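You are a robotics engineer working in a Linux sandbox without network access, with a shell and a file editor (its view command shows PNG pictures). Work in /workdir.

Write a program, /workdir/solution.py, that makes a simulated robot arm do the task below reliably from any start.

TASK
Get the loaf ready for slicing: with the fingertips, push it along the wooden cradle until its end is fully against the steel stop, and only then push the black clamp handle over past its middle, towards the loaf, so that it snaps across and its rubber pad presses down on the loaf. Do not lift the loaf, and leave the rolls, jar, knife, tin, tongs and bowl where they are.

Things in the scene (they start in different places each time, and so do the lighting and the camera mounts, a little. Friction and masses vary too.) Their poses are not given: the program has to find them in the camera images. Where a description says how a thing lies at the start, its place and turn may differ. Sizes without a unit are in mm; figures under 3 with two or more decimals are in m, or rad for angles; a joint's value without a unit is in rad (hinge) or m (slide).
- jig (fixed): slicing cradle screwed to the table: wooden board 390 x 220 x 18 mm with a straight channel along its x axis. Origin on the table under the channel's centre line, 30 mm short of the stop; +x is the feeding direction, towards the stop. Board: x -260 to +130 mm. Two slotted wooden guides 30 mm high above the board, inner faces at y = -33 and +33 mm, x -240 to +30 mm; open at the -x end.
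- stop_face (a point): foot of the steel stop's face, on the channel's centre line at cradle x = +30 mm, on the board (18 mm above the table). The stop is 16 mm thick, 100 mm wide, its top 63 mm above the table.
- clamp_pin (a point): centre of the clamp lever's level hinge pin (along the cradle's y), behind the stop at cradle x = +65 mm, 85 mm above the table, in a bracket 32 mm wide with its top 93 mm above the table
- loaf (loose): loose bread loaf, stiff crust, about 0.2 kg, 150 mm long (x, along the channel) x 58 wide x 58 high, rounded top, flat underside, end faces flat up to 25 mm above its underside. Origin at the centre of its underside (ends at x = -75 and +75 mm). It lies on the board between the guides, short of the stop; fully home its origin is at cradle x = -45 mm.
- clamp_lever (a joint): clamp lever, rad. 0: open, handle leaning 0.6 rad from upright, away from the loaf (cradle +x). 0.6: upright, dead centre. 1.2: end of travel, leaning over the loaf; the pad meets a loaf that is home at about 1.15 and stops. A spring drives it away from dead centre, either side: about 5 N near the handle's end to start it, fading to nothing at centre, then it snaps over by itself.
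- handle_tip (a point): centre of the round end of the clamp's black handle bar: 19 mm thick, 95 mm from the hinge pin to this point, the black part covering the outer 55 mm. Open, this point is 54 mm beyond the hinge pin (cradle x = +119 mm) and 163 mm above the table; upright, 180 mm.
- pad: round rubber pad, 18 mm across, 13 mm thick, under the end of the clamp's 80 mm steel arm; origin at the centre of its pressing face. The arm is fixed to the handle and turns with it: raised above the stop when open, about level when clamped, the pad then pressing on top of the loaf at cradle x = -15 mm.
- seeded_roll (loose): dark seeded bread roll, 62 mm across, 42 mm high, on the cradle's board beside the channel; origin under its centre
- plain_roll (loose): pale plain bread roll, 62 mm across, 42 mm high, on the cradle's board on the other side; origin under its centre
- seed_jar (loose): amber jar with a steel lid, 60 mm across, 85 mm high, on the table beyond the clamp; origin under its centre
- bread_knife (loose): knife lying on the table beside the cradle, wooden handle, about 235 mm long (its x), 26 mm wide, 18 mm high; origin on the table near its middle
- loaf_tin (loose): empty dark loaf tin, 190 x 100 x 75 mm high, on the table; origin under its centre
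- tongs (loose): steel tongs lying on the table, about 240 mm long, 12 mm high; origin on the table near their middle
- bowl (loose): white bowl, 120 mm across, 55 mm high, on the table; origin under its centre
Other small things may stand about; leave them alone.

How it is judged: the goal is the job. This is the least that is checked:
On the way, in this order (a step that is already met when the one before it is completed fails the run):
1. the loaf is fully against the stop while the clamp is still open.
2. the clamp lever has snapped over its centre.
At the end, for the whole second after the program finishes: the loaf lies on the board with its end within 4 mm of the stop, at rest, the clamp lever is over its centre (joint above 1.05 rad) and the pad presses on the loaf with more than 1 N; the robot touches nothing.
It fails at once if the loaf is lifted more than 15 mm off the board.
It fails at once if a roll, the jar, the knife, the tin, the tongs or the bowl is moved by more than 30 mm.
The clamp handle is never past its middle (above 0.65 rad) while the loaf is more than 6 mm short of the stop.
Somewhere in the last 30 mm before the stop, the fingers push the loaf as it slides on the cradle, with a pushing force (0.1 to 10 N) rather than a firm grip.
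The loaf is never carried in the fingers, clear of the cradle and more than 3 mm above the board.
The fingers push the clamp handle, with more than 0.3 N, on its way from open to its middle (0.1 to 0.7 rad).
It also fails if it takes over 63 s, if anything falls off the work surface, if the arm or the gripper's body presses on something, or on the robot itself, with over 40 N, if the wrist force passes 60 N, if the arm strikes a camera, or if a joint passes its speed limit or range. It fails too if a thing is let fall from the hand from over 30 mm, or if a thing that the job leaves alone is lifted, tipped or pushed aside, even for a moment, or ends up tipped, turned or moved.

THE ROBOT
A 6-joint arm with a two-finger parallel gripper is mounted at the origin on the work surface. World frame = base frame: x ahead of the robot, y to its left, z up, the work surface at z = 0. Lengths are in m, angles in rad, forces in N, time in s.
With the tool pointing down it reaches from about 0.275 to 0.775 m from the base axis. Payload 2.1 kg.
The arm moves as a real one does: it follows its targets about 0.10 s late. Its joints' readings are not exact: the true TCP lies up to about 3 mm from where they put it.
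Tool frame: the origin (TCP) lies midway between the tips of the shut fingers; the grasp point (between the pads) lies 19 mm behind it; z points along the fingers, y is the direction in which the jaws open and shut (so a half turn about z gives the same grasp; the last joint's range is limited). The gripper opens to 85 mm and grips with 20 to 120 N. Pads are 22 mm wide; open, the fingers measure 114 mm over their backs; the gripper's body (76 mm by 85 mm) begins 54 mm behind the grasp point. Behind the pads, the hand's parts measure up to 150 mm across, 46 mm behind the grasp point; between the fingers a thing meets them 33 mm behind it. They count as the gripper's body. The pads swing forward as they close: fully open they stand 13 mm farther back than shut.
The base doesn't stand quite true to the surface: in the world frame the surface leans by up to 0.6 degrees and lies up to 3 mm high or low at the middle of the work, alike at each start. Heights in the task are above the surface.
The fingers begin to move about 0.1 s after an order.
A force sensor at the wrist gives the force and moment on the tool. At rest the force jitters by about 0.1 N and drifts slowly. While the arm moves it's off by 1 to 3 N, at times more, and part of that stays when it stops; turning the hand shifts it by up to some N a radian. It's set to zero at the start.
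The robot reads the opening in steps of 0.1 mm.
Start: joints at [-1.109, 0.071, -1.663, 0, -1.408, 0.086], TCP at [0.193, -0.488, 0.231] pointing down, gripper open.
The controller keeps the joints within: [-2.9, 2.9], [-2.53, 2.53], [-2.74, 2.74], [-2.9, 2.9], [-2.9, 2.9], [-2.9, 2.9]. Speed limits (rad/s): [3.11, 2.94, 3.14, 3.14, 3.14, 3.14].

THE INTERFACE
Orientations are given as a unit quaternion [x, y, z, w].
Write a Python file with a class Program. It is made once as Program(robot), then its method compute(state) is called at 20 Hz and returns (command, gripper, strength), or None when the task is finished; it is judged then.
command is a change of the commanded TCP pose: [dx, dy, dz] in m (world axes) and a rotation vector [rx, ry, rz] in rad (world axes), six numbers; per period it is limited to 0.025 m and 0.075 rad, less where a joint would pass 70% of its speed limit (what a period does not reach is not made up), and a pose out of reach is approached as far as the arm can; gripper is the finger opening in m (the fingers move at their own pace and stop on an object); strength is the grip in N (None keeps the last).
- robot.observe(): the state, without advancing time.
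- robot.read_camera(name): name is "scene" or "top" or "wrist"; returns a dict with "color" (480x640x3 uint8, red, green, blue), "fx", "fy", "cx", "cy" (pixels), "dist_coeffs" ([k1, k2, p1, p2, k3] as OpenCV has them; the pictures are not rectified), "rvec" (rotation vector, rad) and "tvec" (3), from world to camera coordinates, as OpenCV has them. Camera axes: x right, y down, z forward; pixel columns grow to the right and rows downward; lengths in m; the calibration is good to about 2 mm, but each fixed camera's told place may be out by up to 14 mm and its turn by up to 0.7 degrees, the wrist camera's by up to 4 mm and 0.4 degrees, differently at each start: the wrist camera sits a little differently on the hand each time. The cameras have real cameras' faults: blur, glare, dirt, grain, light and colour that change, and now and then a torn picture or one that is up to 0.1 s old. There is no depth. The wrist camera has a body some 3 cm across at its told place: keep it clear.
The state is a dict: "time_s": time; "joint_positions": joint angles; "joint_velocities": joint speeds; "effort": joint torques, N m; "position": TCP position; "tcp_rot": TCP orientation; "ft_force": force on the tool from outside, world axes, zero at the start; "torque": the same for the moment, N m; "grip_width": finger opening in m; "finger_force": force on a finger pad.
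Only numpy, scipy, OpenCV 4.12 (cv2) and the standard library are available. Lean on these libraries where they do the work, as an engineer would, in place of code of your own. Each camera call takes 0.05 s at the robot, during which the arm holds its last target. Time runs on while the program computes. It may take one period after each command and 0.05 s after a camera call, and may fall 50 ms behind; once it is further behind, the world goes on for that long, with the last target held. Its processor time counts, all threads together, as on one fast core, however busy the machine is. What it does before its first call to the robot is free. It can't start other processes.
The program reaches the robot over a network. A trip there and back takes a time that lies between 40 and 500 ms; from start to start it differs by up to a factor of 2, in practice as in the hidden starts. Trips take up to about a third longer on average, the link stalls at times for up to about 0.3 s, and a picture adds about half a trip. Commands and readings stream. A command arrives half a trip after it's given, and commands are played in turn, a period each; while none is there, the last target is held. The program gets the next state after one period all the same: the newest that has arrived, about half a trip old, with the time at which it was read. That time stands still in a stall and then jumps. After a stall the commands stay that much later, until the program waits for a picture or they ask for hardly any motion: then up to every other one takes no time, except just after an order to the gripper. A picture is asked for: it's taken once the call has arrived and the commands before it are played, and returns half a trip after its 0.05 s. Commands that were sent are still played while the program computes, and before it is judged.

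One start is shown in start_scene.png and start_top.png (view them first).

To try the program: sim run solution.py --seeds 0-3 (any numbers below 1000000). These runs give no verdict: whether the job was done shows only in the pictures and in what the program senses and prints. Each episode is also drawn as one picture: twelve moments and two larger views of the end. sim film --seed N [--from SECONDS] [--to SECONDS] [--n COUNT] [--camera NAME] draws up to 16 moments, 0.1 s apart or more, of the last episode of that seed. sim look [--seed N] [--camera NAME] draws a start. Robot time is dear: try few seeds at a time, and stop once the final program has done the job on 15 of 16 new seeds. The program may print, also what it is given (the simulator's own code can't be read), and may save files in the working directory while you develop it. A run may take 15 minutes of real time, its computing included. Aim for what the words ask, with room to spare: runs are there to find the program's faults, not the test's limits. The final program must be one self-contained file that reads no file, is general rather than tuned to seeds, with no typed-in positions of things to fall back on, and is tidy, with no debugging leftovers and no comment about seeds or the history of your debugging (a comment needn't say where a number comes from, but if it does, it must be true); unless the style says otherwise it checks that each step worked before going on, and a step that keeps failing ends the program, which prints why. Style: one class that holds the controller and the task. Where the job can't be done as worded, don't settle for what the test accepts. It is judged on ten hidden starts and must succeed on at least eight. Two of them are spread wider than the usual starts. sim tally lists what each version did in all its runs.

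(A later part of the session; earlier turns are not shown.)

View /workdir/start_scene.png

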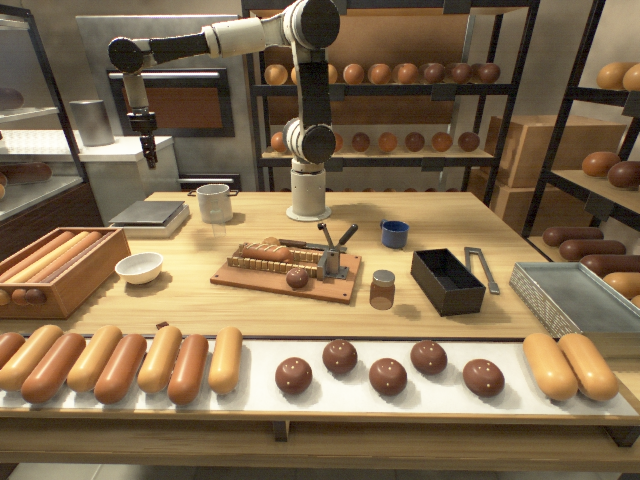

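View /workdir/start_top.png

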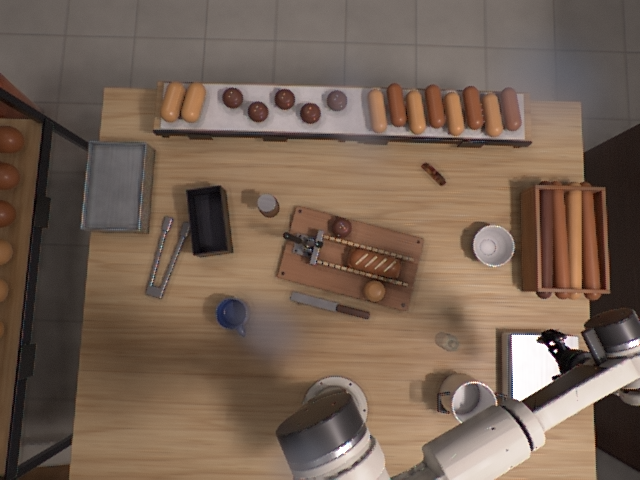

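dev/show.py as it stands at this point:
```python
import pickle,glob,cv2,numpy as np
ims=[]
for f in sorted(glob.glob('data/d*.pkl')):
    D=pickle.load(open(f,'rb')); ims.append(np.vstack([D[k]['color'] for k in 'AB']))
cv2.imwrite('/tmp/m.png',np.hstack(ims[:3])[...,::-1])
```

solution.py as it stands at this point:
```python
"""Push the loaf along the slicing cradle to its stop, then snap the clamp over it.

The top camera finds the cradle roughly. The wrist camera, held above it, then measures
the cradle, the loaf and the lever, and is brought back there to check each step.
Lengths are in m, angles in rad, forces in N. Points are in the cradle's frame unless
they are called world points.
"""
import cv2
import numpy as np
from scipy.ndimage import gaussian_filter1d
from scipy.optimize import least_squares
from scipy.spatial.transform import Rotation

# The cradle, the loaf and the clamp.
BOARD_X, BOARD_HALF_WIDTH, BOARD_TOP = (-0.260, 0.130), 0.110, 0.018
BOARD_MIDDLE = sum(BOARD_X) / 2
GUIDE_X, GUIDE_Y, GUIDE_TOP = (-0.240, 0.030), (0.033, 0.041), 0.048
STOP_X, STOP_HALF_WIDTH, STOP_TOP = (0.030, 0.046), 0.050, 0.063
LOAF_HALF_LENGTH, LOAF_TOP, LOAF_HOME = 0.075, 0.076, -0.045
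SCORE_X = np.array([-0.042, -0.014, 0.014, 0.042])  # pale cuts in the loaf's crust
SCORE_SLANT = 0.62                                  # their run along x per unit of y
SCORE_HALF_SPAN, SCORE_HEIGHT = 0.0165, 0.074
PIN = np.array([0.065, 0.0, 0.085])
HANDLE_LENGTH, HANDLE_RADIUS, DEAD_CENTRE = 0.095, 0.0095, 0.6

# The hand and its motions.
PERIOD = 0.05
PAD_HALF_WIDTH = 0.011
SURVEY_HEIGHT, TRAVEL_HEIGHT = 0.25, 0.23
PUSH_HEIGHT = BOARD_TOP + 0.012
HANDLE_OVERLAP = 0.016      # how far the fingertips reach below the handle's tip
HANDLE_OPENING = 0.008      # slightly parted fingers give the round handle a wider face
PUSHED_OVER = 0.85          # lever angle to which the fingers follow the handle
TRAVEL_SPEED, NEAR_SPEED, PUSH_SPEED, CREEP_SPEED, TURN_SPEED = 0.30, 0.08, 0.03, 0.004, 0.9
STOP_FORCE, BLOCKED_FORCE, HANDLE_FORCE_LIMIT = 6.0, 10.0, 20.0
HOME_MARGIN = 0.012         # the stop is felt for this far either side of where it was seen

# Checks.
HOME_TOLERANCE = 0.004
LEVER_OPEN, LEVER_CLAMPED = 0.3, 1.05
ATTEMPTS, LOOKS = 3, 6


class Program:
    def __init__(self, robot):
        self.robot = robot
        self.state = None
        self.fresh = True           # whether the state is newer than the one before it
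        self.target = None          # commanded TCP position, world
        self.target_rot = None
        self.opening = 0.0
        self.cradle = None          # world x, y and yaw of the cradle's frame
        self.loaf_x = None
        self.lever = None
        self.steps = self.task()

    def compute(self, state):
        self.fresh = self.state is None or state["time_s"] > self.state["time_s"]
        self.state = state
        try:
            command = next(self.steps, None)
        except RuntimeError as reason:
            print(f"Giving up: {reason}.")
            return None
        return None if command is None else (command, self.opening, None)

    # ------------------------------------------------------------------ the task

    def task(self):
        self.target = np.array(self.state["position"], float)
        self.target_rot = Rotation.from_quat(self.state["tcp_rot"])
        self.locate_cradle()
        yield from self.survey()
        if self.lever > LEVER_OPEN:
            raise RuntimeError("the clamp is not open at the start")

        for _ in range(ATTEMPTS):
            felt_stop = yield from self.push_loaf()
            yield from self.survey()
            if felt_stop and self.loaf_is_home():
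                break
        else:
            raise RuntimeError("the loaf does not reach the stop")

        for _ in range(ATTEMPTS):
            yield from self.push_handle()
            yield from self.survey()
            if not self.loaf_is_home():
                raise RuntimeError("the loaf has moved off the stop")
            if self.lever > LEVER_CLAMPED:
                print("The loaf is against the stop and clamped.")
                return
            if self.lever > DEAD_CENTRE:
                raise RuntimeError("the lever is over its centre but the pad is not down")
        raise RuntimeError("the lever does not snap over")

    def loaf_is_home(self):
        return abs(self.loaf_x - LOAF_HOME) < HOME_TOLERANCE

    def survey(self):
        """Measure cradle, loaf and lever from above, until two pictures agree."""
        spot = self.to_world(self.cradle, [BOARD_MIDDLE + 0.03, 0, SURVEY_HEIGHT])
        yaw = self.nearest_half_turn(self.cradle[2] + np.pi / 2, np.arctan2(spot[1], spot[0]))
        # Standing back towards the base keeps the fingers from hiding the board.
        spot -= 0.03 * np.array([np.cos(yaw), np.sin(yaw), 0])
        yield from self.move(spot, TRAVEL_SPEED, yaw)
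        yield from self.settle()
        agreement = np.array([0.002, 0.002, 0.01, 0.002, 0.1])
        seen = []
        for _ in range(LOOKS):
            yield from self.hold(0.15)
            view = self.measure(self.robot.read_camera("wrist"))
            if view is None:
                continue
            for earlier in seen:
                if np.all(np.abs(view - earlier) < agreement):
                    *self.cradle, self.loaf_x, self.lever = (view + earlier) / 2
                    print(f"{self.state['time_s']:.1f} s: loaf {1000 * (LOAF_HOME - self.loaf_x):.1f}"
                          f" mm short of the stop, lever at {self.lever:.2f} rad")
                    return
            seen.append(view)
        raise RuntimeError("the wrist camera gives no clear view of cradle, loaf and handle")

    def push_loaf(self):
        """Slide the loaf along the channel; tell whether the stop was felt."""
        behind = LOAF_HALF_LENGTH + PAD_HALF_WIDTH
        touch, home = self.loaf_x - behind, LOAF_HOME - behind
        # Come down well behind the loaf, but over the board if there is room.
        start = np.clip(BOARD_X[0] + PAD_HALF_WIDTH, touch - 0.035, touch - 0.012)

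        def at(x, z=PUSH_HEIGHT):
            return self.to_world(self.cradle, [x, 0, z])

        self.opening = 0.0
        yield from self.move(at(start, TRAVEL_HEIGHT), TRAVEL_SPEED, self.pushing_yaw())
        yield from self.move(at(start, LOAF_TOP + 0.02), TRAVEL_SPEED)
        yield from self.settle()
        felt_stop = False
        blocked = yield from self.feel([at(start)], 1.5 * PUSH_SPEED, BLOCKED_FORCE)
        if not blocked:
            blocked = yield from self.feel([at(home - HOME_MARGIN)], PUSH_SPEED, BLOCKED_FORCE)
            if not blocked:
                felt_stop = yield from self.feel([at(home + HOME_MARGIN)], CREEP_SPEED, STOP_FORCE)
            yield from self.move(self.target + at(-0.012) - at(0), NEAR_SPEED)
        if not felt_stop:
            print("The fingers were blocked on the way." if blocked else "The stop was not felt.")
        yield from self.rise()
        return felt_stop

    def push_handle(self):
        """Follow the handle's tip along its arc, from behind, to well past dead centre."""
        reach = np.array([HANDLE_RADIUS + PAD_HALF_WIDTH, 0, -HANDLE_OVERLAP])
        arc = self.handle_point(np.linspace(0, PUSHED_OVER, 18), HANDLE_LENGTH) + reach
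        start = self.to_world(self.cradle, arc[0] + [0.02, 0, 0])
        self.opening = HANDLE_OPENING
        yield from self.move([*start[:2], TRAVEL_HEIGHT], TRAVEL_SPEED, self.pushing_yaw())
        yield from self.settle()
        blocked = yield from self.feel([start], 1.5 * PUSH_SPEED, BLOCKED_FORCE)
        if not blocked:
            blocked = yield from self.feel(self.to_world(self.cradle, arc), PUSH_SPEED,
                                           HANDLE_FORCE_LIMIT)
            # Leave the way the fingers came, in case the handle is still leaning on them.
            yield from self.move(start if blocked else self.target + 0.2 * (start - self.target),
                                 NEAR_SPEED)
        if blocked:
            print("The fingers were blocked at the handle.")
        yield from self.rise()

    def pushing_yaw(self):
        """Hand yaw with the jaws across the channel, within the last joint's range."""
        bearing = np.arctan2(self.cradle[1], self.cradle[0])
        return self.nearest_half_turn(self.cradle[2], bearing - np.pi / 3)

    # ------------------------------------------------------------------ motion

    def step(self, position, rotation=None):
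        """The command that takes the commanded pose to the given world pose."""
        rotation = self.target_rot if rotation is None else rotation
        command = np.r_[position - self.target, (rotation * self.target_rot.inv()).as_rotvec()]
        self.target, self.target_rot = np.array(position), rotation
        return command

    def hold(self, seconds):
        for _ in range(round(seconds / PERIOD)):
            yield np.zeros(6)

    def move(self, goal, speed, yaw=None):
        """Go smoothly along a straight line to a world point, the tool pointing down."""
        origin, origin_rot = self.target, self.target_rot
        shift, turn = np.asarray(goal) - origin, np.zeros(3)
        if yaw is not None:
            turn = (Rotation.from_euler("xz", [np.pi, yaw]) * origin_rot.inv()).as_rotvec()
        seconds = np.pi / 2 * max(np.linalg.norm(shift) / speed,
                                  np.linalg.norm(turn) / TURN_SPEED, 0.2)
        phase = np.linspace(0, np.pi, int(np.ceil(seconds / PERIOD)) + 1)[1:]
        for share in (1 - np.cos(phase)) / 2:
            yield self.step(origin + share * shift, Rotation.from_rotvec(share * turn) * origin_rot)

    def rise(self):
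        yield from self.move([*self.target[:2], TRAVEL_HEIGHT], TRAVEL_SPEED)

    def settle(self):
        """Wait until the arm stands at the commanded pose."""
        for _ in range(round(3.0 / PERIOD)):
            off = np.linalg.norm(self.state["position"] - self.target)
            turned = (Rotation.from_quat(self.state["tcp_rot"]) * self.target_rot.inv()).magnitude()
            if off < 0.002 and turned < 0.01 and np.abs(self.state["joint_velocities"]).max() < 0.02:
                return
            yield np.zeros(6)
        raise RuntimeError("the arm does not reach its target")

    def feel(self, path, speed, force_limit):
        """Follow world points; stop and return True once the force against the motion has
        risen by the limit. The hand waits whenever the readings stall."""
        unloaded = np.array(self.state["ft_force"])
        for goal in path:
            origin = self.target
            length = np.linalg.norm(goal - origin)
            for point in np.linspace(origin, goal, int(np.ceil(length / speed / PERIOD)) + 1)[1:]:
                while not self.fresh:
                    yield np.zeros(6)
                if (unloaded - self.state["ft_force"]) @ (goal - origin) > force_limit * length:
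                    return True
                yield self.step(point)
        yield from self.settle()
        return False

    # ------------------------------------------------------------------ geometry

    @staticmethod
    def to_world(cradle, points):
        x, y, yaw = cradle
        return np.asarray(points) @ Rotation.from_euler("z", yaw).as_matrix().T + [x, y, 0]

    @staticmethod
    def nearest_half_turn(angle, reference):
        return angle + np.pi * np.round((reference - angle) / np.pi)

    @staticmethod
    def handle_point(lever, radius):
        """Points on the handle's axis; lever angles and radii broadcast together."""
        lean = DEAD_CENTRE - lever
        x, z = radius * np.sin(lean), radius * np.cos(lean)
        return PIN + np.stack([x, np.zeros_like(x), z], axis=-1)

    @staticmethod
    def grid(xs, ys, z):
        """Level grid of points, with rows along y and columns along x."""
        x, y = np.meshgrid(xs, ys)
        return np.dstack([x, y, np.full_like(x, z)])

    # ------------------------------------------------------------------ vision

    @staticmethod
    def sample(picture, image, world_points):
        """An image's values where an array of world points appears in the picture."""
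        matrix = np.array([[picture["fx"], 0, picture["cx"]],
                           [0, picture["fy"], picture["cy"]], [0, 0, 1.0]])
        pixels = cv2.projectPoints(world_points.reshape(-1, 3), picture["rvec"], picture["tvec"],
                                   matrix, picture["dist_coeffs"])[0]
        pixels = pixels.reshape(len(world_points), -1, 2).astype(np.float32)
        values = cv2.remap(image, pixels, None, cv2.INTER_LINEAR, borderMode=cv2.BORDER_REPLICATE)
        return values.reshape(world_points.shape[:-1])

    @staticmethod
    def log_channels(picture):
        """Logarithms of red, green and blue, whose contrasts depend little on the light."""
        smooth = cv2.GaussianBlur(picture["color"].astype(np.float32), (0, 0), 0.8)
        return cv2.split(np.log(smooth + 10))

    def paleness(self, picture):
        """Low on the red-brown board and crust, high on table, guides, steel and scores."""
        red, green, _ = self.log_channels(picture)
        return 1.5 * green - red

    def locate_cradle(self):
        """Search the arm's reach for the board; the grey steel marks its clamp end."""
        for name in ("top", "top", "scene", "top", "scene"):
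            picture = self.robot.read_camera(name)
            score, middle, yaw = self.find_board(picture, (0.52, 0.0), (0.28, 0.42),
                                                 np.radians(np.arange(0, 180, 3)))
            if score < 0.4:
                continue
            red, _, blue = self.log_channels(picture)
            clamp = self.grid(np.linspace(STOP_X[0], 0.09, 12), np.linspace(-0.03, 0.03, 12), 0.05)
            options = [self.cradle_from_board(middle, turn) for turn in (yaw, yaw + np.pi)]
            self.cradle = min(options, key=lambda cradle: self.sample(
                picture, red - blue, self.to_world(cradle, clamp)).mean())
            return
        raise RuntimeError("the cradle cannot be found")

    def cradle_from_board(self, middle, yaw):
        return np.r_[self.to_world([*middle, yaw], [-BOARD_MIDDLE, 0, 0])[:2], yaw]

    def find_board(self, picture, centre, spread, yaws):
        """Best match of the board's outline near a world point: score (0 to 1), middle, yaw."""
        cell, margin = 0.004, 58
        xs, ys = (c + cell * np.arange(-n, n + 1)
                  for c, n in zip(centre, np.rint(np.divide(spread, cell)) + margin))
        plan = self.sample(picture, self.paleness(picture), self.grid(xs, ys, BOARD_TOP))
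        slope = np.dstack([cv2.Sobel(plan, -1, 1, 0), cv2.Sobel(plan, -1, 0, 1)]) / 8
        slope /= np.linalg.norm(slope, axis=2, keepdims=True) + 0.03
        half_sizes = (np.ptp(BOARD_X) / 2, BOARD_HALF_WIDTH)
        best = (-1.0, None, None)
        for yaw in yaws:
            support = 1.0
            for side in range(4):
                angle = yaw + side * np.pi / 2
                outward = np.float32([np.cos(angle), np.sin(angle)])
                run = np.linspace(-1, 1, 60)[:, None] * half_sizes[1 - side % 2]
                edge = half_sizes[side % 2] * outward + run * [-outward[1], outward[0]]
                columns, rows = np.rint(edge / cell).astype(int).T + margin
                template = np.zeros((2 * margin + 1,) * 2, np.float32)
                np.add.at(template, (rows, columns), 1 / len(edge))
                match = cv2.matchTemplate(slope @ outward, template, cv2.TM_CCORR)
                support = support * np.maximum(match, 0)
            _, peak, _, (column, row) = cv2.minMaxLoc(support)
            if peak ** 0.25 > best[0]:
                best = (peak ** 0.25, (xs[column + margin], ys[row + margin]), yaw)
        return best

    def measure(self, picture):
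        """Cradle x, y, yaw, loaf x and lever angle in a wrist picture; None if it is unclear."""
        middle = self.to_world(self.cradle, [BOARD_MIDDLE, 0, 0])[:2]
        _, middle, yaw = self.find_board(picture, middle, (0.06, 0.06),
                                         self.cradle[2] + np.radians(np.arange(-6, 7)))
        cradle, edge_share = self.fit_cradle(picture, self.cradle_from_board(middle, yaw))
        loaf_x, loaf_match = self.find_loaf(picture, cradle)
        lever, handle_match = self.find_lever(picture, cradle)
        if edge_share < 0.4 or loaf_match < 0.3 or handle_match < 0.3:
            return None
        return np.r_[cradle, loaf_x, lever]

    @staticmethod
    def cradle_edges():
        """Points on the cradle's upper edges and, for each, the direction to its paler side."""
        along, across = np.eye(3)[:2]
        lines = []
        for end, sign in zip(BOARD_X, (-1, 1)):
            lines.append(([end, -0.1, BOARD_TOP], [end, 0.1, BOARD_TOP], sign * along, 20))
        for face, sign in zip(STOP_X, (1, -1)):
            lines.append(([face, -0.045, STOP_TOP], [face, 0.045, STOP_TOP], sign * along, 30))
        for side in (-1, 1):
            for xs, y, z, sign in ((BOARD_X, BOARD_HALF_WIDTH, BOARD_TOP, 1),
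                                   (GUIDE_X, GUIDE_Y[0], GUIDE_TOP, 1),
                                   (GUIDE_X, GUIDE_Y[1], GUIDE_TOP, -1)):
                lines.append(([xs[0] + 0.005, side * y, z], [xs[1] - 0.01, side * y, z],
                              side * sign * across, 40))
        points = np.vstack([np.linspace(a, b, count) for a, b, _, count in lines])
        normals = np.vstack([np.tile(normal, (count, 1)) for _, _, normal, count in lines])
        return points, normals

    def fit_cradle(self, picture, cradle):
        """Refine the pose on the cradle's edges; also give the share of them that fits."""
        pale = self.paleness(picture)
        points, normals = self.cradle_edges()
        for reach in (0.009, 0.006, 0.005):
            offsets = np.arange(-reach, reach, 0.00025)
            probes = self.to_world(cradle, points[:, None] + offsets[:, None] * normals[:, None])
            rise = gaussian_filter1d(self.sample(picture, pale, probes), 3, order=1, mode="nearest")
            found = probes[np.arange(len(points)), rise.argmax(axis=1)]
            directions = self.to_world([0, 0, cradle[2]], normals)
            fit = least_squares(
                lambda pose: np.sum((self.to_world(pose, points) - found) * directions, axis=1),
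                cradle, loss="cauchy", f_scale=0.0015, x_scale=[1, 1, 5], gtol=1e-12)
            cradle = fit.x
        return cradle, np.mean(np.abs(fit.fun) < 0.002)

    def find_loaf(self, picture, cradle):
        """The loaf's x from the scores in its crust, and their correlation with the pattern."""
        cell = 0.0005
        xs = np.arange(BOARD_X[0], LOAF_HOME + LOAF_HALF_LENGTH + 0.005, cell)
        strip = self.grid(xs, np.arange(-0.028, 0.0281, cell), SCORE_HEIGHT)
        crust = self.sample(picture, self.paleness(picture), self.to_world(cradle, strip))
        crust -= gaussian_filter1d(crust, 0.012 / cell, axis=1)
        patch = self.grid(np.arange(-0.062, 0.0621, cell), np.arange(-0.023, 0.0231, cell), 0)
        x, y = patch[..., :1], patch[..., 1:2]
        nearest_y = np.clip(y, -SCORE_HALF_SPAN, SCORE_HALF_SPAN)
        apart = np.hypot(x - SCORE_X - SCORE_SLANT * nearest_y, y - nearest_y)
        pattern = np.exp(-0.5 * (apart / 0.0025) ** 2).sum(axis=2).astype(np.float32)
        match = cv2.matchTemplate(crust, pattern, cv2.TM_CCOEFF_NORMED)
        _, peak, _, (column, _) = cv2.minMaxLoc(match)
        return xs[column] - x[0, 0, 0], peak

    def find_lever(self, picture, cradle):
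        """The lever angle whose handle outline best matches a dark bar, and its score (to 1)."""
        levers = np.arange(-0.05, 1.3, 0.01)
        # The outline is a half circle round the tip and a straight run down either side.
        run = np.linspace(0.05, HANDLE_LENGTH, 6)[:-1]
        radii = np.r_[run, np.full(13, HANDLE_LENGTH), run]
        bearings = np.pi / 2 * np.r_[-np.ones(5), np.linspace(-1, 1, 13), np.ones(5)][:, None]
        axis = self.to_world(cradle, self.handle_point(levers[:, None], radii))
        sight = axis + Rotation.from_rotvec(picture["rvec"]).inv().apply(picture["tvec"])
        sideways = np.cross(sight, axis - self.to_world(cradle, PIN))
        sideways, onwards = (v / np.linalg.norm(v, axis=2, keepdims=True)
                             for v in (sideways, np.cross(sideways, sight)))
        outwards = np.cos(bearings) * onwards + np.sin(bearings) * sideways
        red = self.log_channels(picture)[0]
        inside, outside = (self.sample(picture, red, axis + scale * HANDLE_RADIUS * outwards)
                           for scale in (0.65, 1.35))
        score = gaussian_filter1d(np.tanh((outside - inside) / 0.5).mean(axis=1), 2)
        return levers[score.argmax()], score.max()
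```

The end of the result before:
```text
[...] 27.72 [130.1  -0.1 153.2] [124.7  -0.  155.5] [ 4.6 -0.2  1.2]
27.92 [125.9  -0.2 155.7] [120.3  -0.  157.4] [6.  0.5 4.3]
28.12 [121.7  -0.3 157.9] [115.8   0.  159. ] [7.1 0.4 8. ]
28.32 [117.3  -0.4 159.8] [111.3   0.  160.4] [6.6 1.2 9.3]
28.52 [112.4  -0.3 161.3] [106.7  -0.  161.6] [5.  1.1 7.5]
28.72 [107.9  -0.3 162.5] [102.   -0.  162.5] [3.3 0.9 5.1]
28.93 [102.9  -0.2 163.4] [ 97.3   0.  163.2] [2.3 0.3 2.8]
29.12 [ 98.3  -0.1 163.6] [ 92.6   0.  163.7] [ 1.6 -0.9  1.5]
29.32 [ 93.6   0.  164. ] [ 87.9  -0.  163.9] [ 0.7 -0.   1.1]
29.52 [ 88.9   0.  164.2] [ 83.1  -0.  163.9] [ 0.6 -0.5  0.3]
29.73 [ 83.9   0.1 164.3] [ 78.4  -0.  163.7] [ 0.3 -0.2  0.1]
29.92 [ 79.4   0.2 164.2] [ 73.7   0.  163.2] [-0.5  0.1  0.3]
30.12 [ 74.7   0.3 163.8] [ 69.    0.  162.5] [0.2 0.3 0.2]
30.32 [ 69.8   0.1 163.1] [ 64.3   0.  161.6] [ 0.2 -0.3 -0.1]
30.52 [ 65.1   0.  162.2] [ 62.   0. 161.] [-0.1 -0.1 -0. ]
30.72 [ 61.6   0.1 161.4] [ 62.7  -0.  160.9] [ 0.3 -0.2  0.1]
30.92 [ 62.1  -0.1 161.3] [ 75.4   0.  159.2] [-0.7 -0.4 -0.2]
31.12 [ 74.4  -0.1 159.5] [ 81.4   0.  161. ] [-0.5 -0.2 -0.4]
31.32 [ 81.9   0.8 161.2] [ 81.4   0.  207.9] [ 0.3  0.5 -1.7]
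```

```bash
cd /workdir; python3 - <<'E'
s=open('solution.py').read()
i=s.index('    def locate_cradle('); j=s.index('        cell, margin = 0.004, 58')
s=s[:i]+'''    def locate_cradle(self):
        """Search the table within the arm's reach, with a fixed camera."""
        for name in ("top", "top", "top", "scene", "scene"):
            self.cradle, score = self.find_cradle(self.robot.read_camera(name), SEARCH_CENTRE,
                                                  SEARCH_SPREAD, np.radians(np.arange(0, 180, 2)))
            if score > MIN_OUTLINE_MATCH:
                return
        raise RuntimeError("the cradle cannot be found")

    def find_cradle(self, picture, centre, spread, yaws):
        """Rough pose of the cradle and its score; the grey steel marks the board's clamp end."""
        score, middle, yaw = self.find_board(picture, centre, spread, yaws)
        options = [np.r_[self.to_world([*middle, turn], [-BOARD_MIDDLE, 0, 0])[:2], turn]
                   for turn in (yaw, yaw + np.pi)]
        red, _, blue = self.log_channels(picture)
        clamp = self.grid(np.linspace(STOP_X[0], 0.09, 12), np.linspace(-0.03, 0.03, 12), GUIDE_TOP)
        redness = [self.sample(picture, red - blue, self.to_world(cradle, clamp)).mean()
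                   for cradle in options]
        return options[np.argmin(redness)], score

    def find_board(self, picture, centre, spread, yaws):
        """Best match of the board's outline near a world point: score (0 to 1), middle, yaw."""
'''+s[j:]
i=s.index('        _, middle, yaw = self.find_board(picture, middle'); j=s.index('        loaf_x, loaf_match')
s=s[:i]+'''        cradle, _ = self.find_cradle(picture, middle, (0.1, 0.1),
                                     self.cradle[2] + np.radians(np.arange(-12, 13, 1.5)))
        cradle, edge_share = self.fit_cradle(picture, cradle)
'''+s[j:]
s=s.replace('''        if edge_share < 0.4 or loaf_match < 0.3 or handle_match < 0.3:''','''        if edge_share < MIN_EDGE_SHARE or min(loaf_match, handle_match) < MIN_PART_MATCH:''')
s=s.replace('''# Checks.
HOME_TOLERANCE = 0.004
''','''# Searches and checks.
SEARCH_CENTRE, SEARCH_SPREAD = (0.52, 0.0), (0.28, 0.42)    # world x and y
MIN_OUTLINE_MATCH, MIN_EDGE_SHARE, MIN_PART_MATCH = 0.4, 0.4, 0.3
HOME_TOLERANCE = 0.0025
''')
s=s.replace("return abs(self.loaf_x - LOAF_HOME) < HOME_TOLERANCE","return LOAF_HOME - self.loaf_x < HOME_TOLERANCE")
s=s.replace('''        self.locate_cradle()
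        yield from self.survey()
''','''        self.locate_cradle()
        rough = self.cradle
        yield from self.survey()
        if np.linalg.norm(self.cradle[:2] - rough[:2]) > 0.04:
            yield from self.survey()    # the first view was off centre
''')
open('solution.py','w').write(s)
E
mkdir -p looks; for s in $(seq 100 139); do f=$(sim look --seed $s --camera top | awk '{print $2}'); mv $f looks/$s.png; done
cat > dev/tops.py <<'E'
import sys;sys.path.insert(0,'.')
from solution import *
import glob
np.set_printoptions(precision=3,suppress=True)
c={'fx': 432.11, 'fy': 431.57, 'cx': 324.15, 'cy': 239.79, 'dist_coeffs': np.array([-0.0562,  0.0644,  0.0006,  0.0008, -0.0208]), 'rvec': np.array([ 2.1312, -2.1584,  0.1696]), 'tvec': np.array([0.0386, 0.5054, 1.1841])}
p=Program(None); T=[]
K=np.array([[c['fx'],0,c['cx']],[0,c['fy'],c['cy']],[0,0,1]])
for f in sorted(glob.glob('looks/*.png')):
    im=cv2.imread(f); c['color']=im[...,::-1].copy()
    cr,sc=p.find_cradle(c,SEARCH_CENTRE,SEARCH_SPREAD,np.radians(np.arange(0,180,2)))
    print(f,cr[:2],round(np.degrees(cr[2])),round(sc,2))
    P=p.to_world(cr,[[-.26,-.11,.018],[.13,-.11,.018],[.16,0,.018],[.13,.11,.018],[-.26,.11,.018]])
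    cv2.polylines(im,[cv2.projectPoints(P,c['rvec'],c['tvec'],K,c['dist_coeffs'])[0].round().astype(np.int32)],True,(0,255,0))
    T.append(im[130:330,230:490])
cv2.imwrite('/tmp/m.png',np.vstack([np.hstack(T[i:i+8]) for i in range(0,40,8)]))
E
python3 dev/tops.py
```

View /tmp/m.png

```text
looks/100.png [0.54  0.042] 72 0.64
looks/101.png [ 0.65  -0.055] 92 0.42
looks/102.png [ 0.425 -0.06 ] 82 0.71
looks/103.png [0.536 0.031] 104 0.67
looks/104.png [0.518 0.03 ] 74 0.69
looks/105.png [0.486 0.017] 88 0.58
looks/106.png [0.524 0.025] 90 0.7
looks/107.png [ 0.489 -0.06 ] 100 0.7
looks/108.png [ 0.564 -0.034] 72 0.53
looks/109.png [ 0.505 -0.032] 82 0.69
looks/110.png [0.524 0.093] 90 0.72
looks/111.png [0.493 0.037] 96 0.72
looks/112.png [0.578 0.005] 70 0.4
looks/113.png [ 0.599 -0.103] 94 0.65
looks/114.png [ 0.585 -0.183] 96 0.46
looks/115.png [0.548 0.067] 104 0.42
looks/116.png [0.479 0.096] 80 0.52
looks/117.png [0.507 0.009] 84 0.53
looks/118.png [ 0.667 -0.159] 94 0.53
looks/119.png [0.523 0.005] 94 0.7
looks/120.png [ 0.513 -0.123] 96 0.67
looks/121.png [ 0.475 -0.007] 94 0.68
looks/122.png [ 0.559 -0.028] 80 0.69
looks/123.png [0.466 0.073] 92 0.6
looks/124.png [0.617 0.12 ] 100 0.7
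looks/125.png [0.534 0.112] 78 0.58
looks/126.png [0.534 0.08 ] 78 0.64
looks/127.png [ 0.486 -0.006] 106 0.66
looks/128.png [0.49  0.014] 74 0.56
looks/129.png [0.43  0.046] 106 0.67
looks/130.png [ 0.455 -0.091] 84 0.64
looks/131.png [ 0.546 -0.05 ] 74 0.65
looks/132.png [0.494 0.106] 106 0.7
looks/133.png [0.52  0.011] 76 0.69
looks/134.png [0.494 0.126] 74 0.61
looks/135.png [ 0.558 -0.115] 110 0.65
looks/136.png [ 0.607 -0.151] 84 0.66
looks/137.png [ 0.489 -0.091] 96 0.64
looks/138.png [0.576 0.102] 108 0.7
looks/139.png [ 0.458 -0.088] 102 0.62
```

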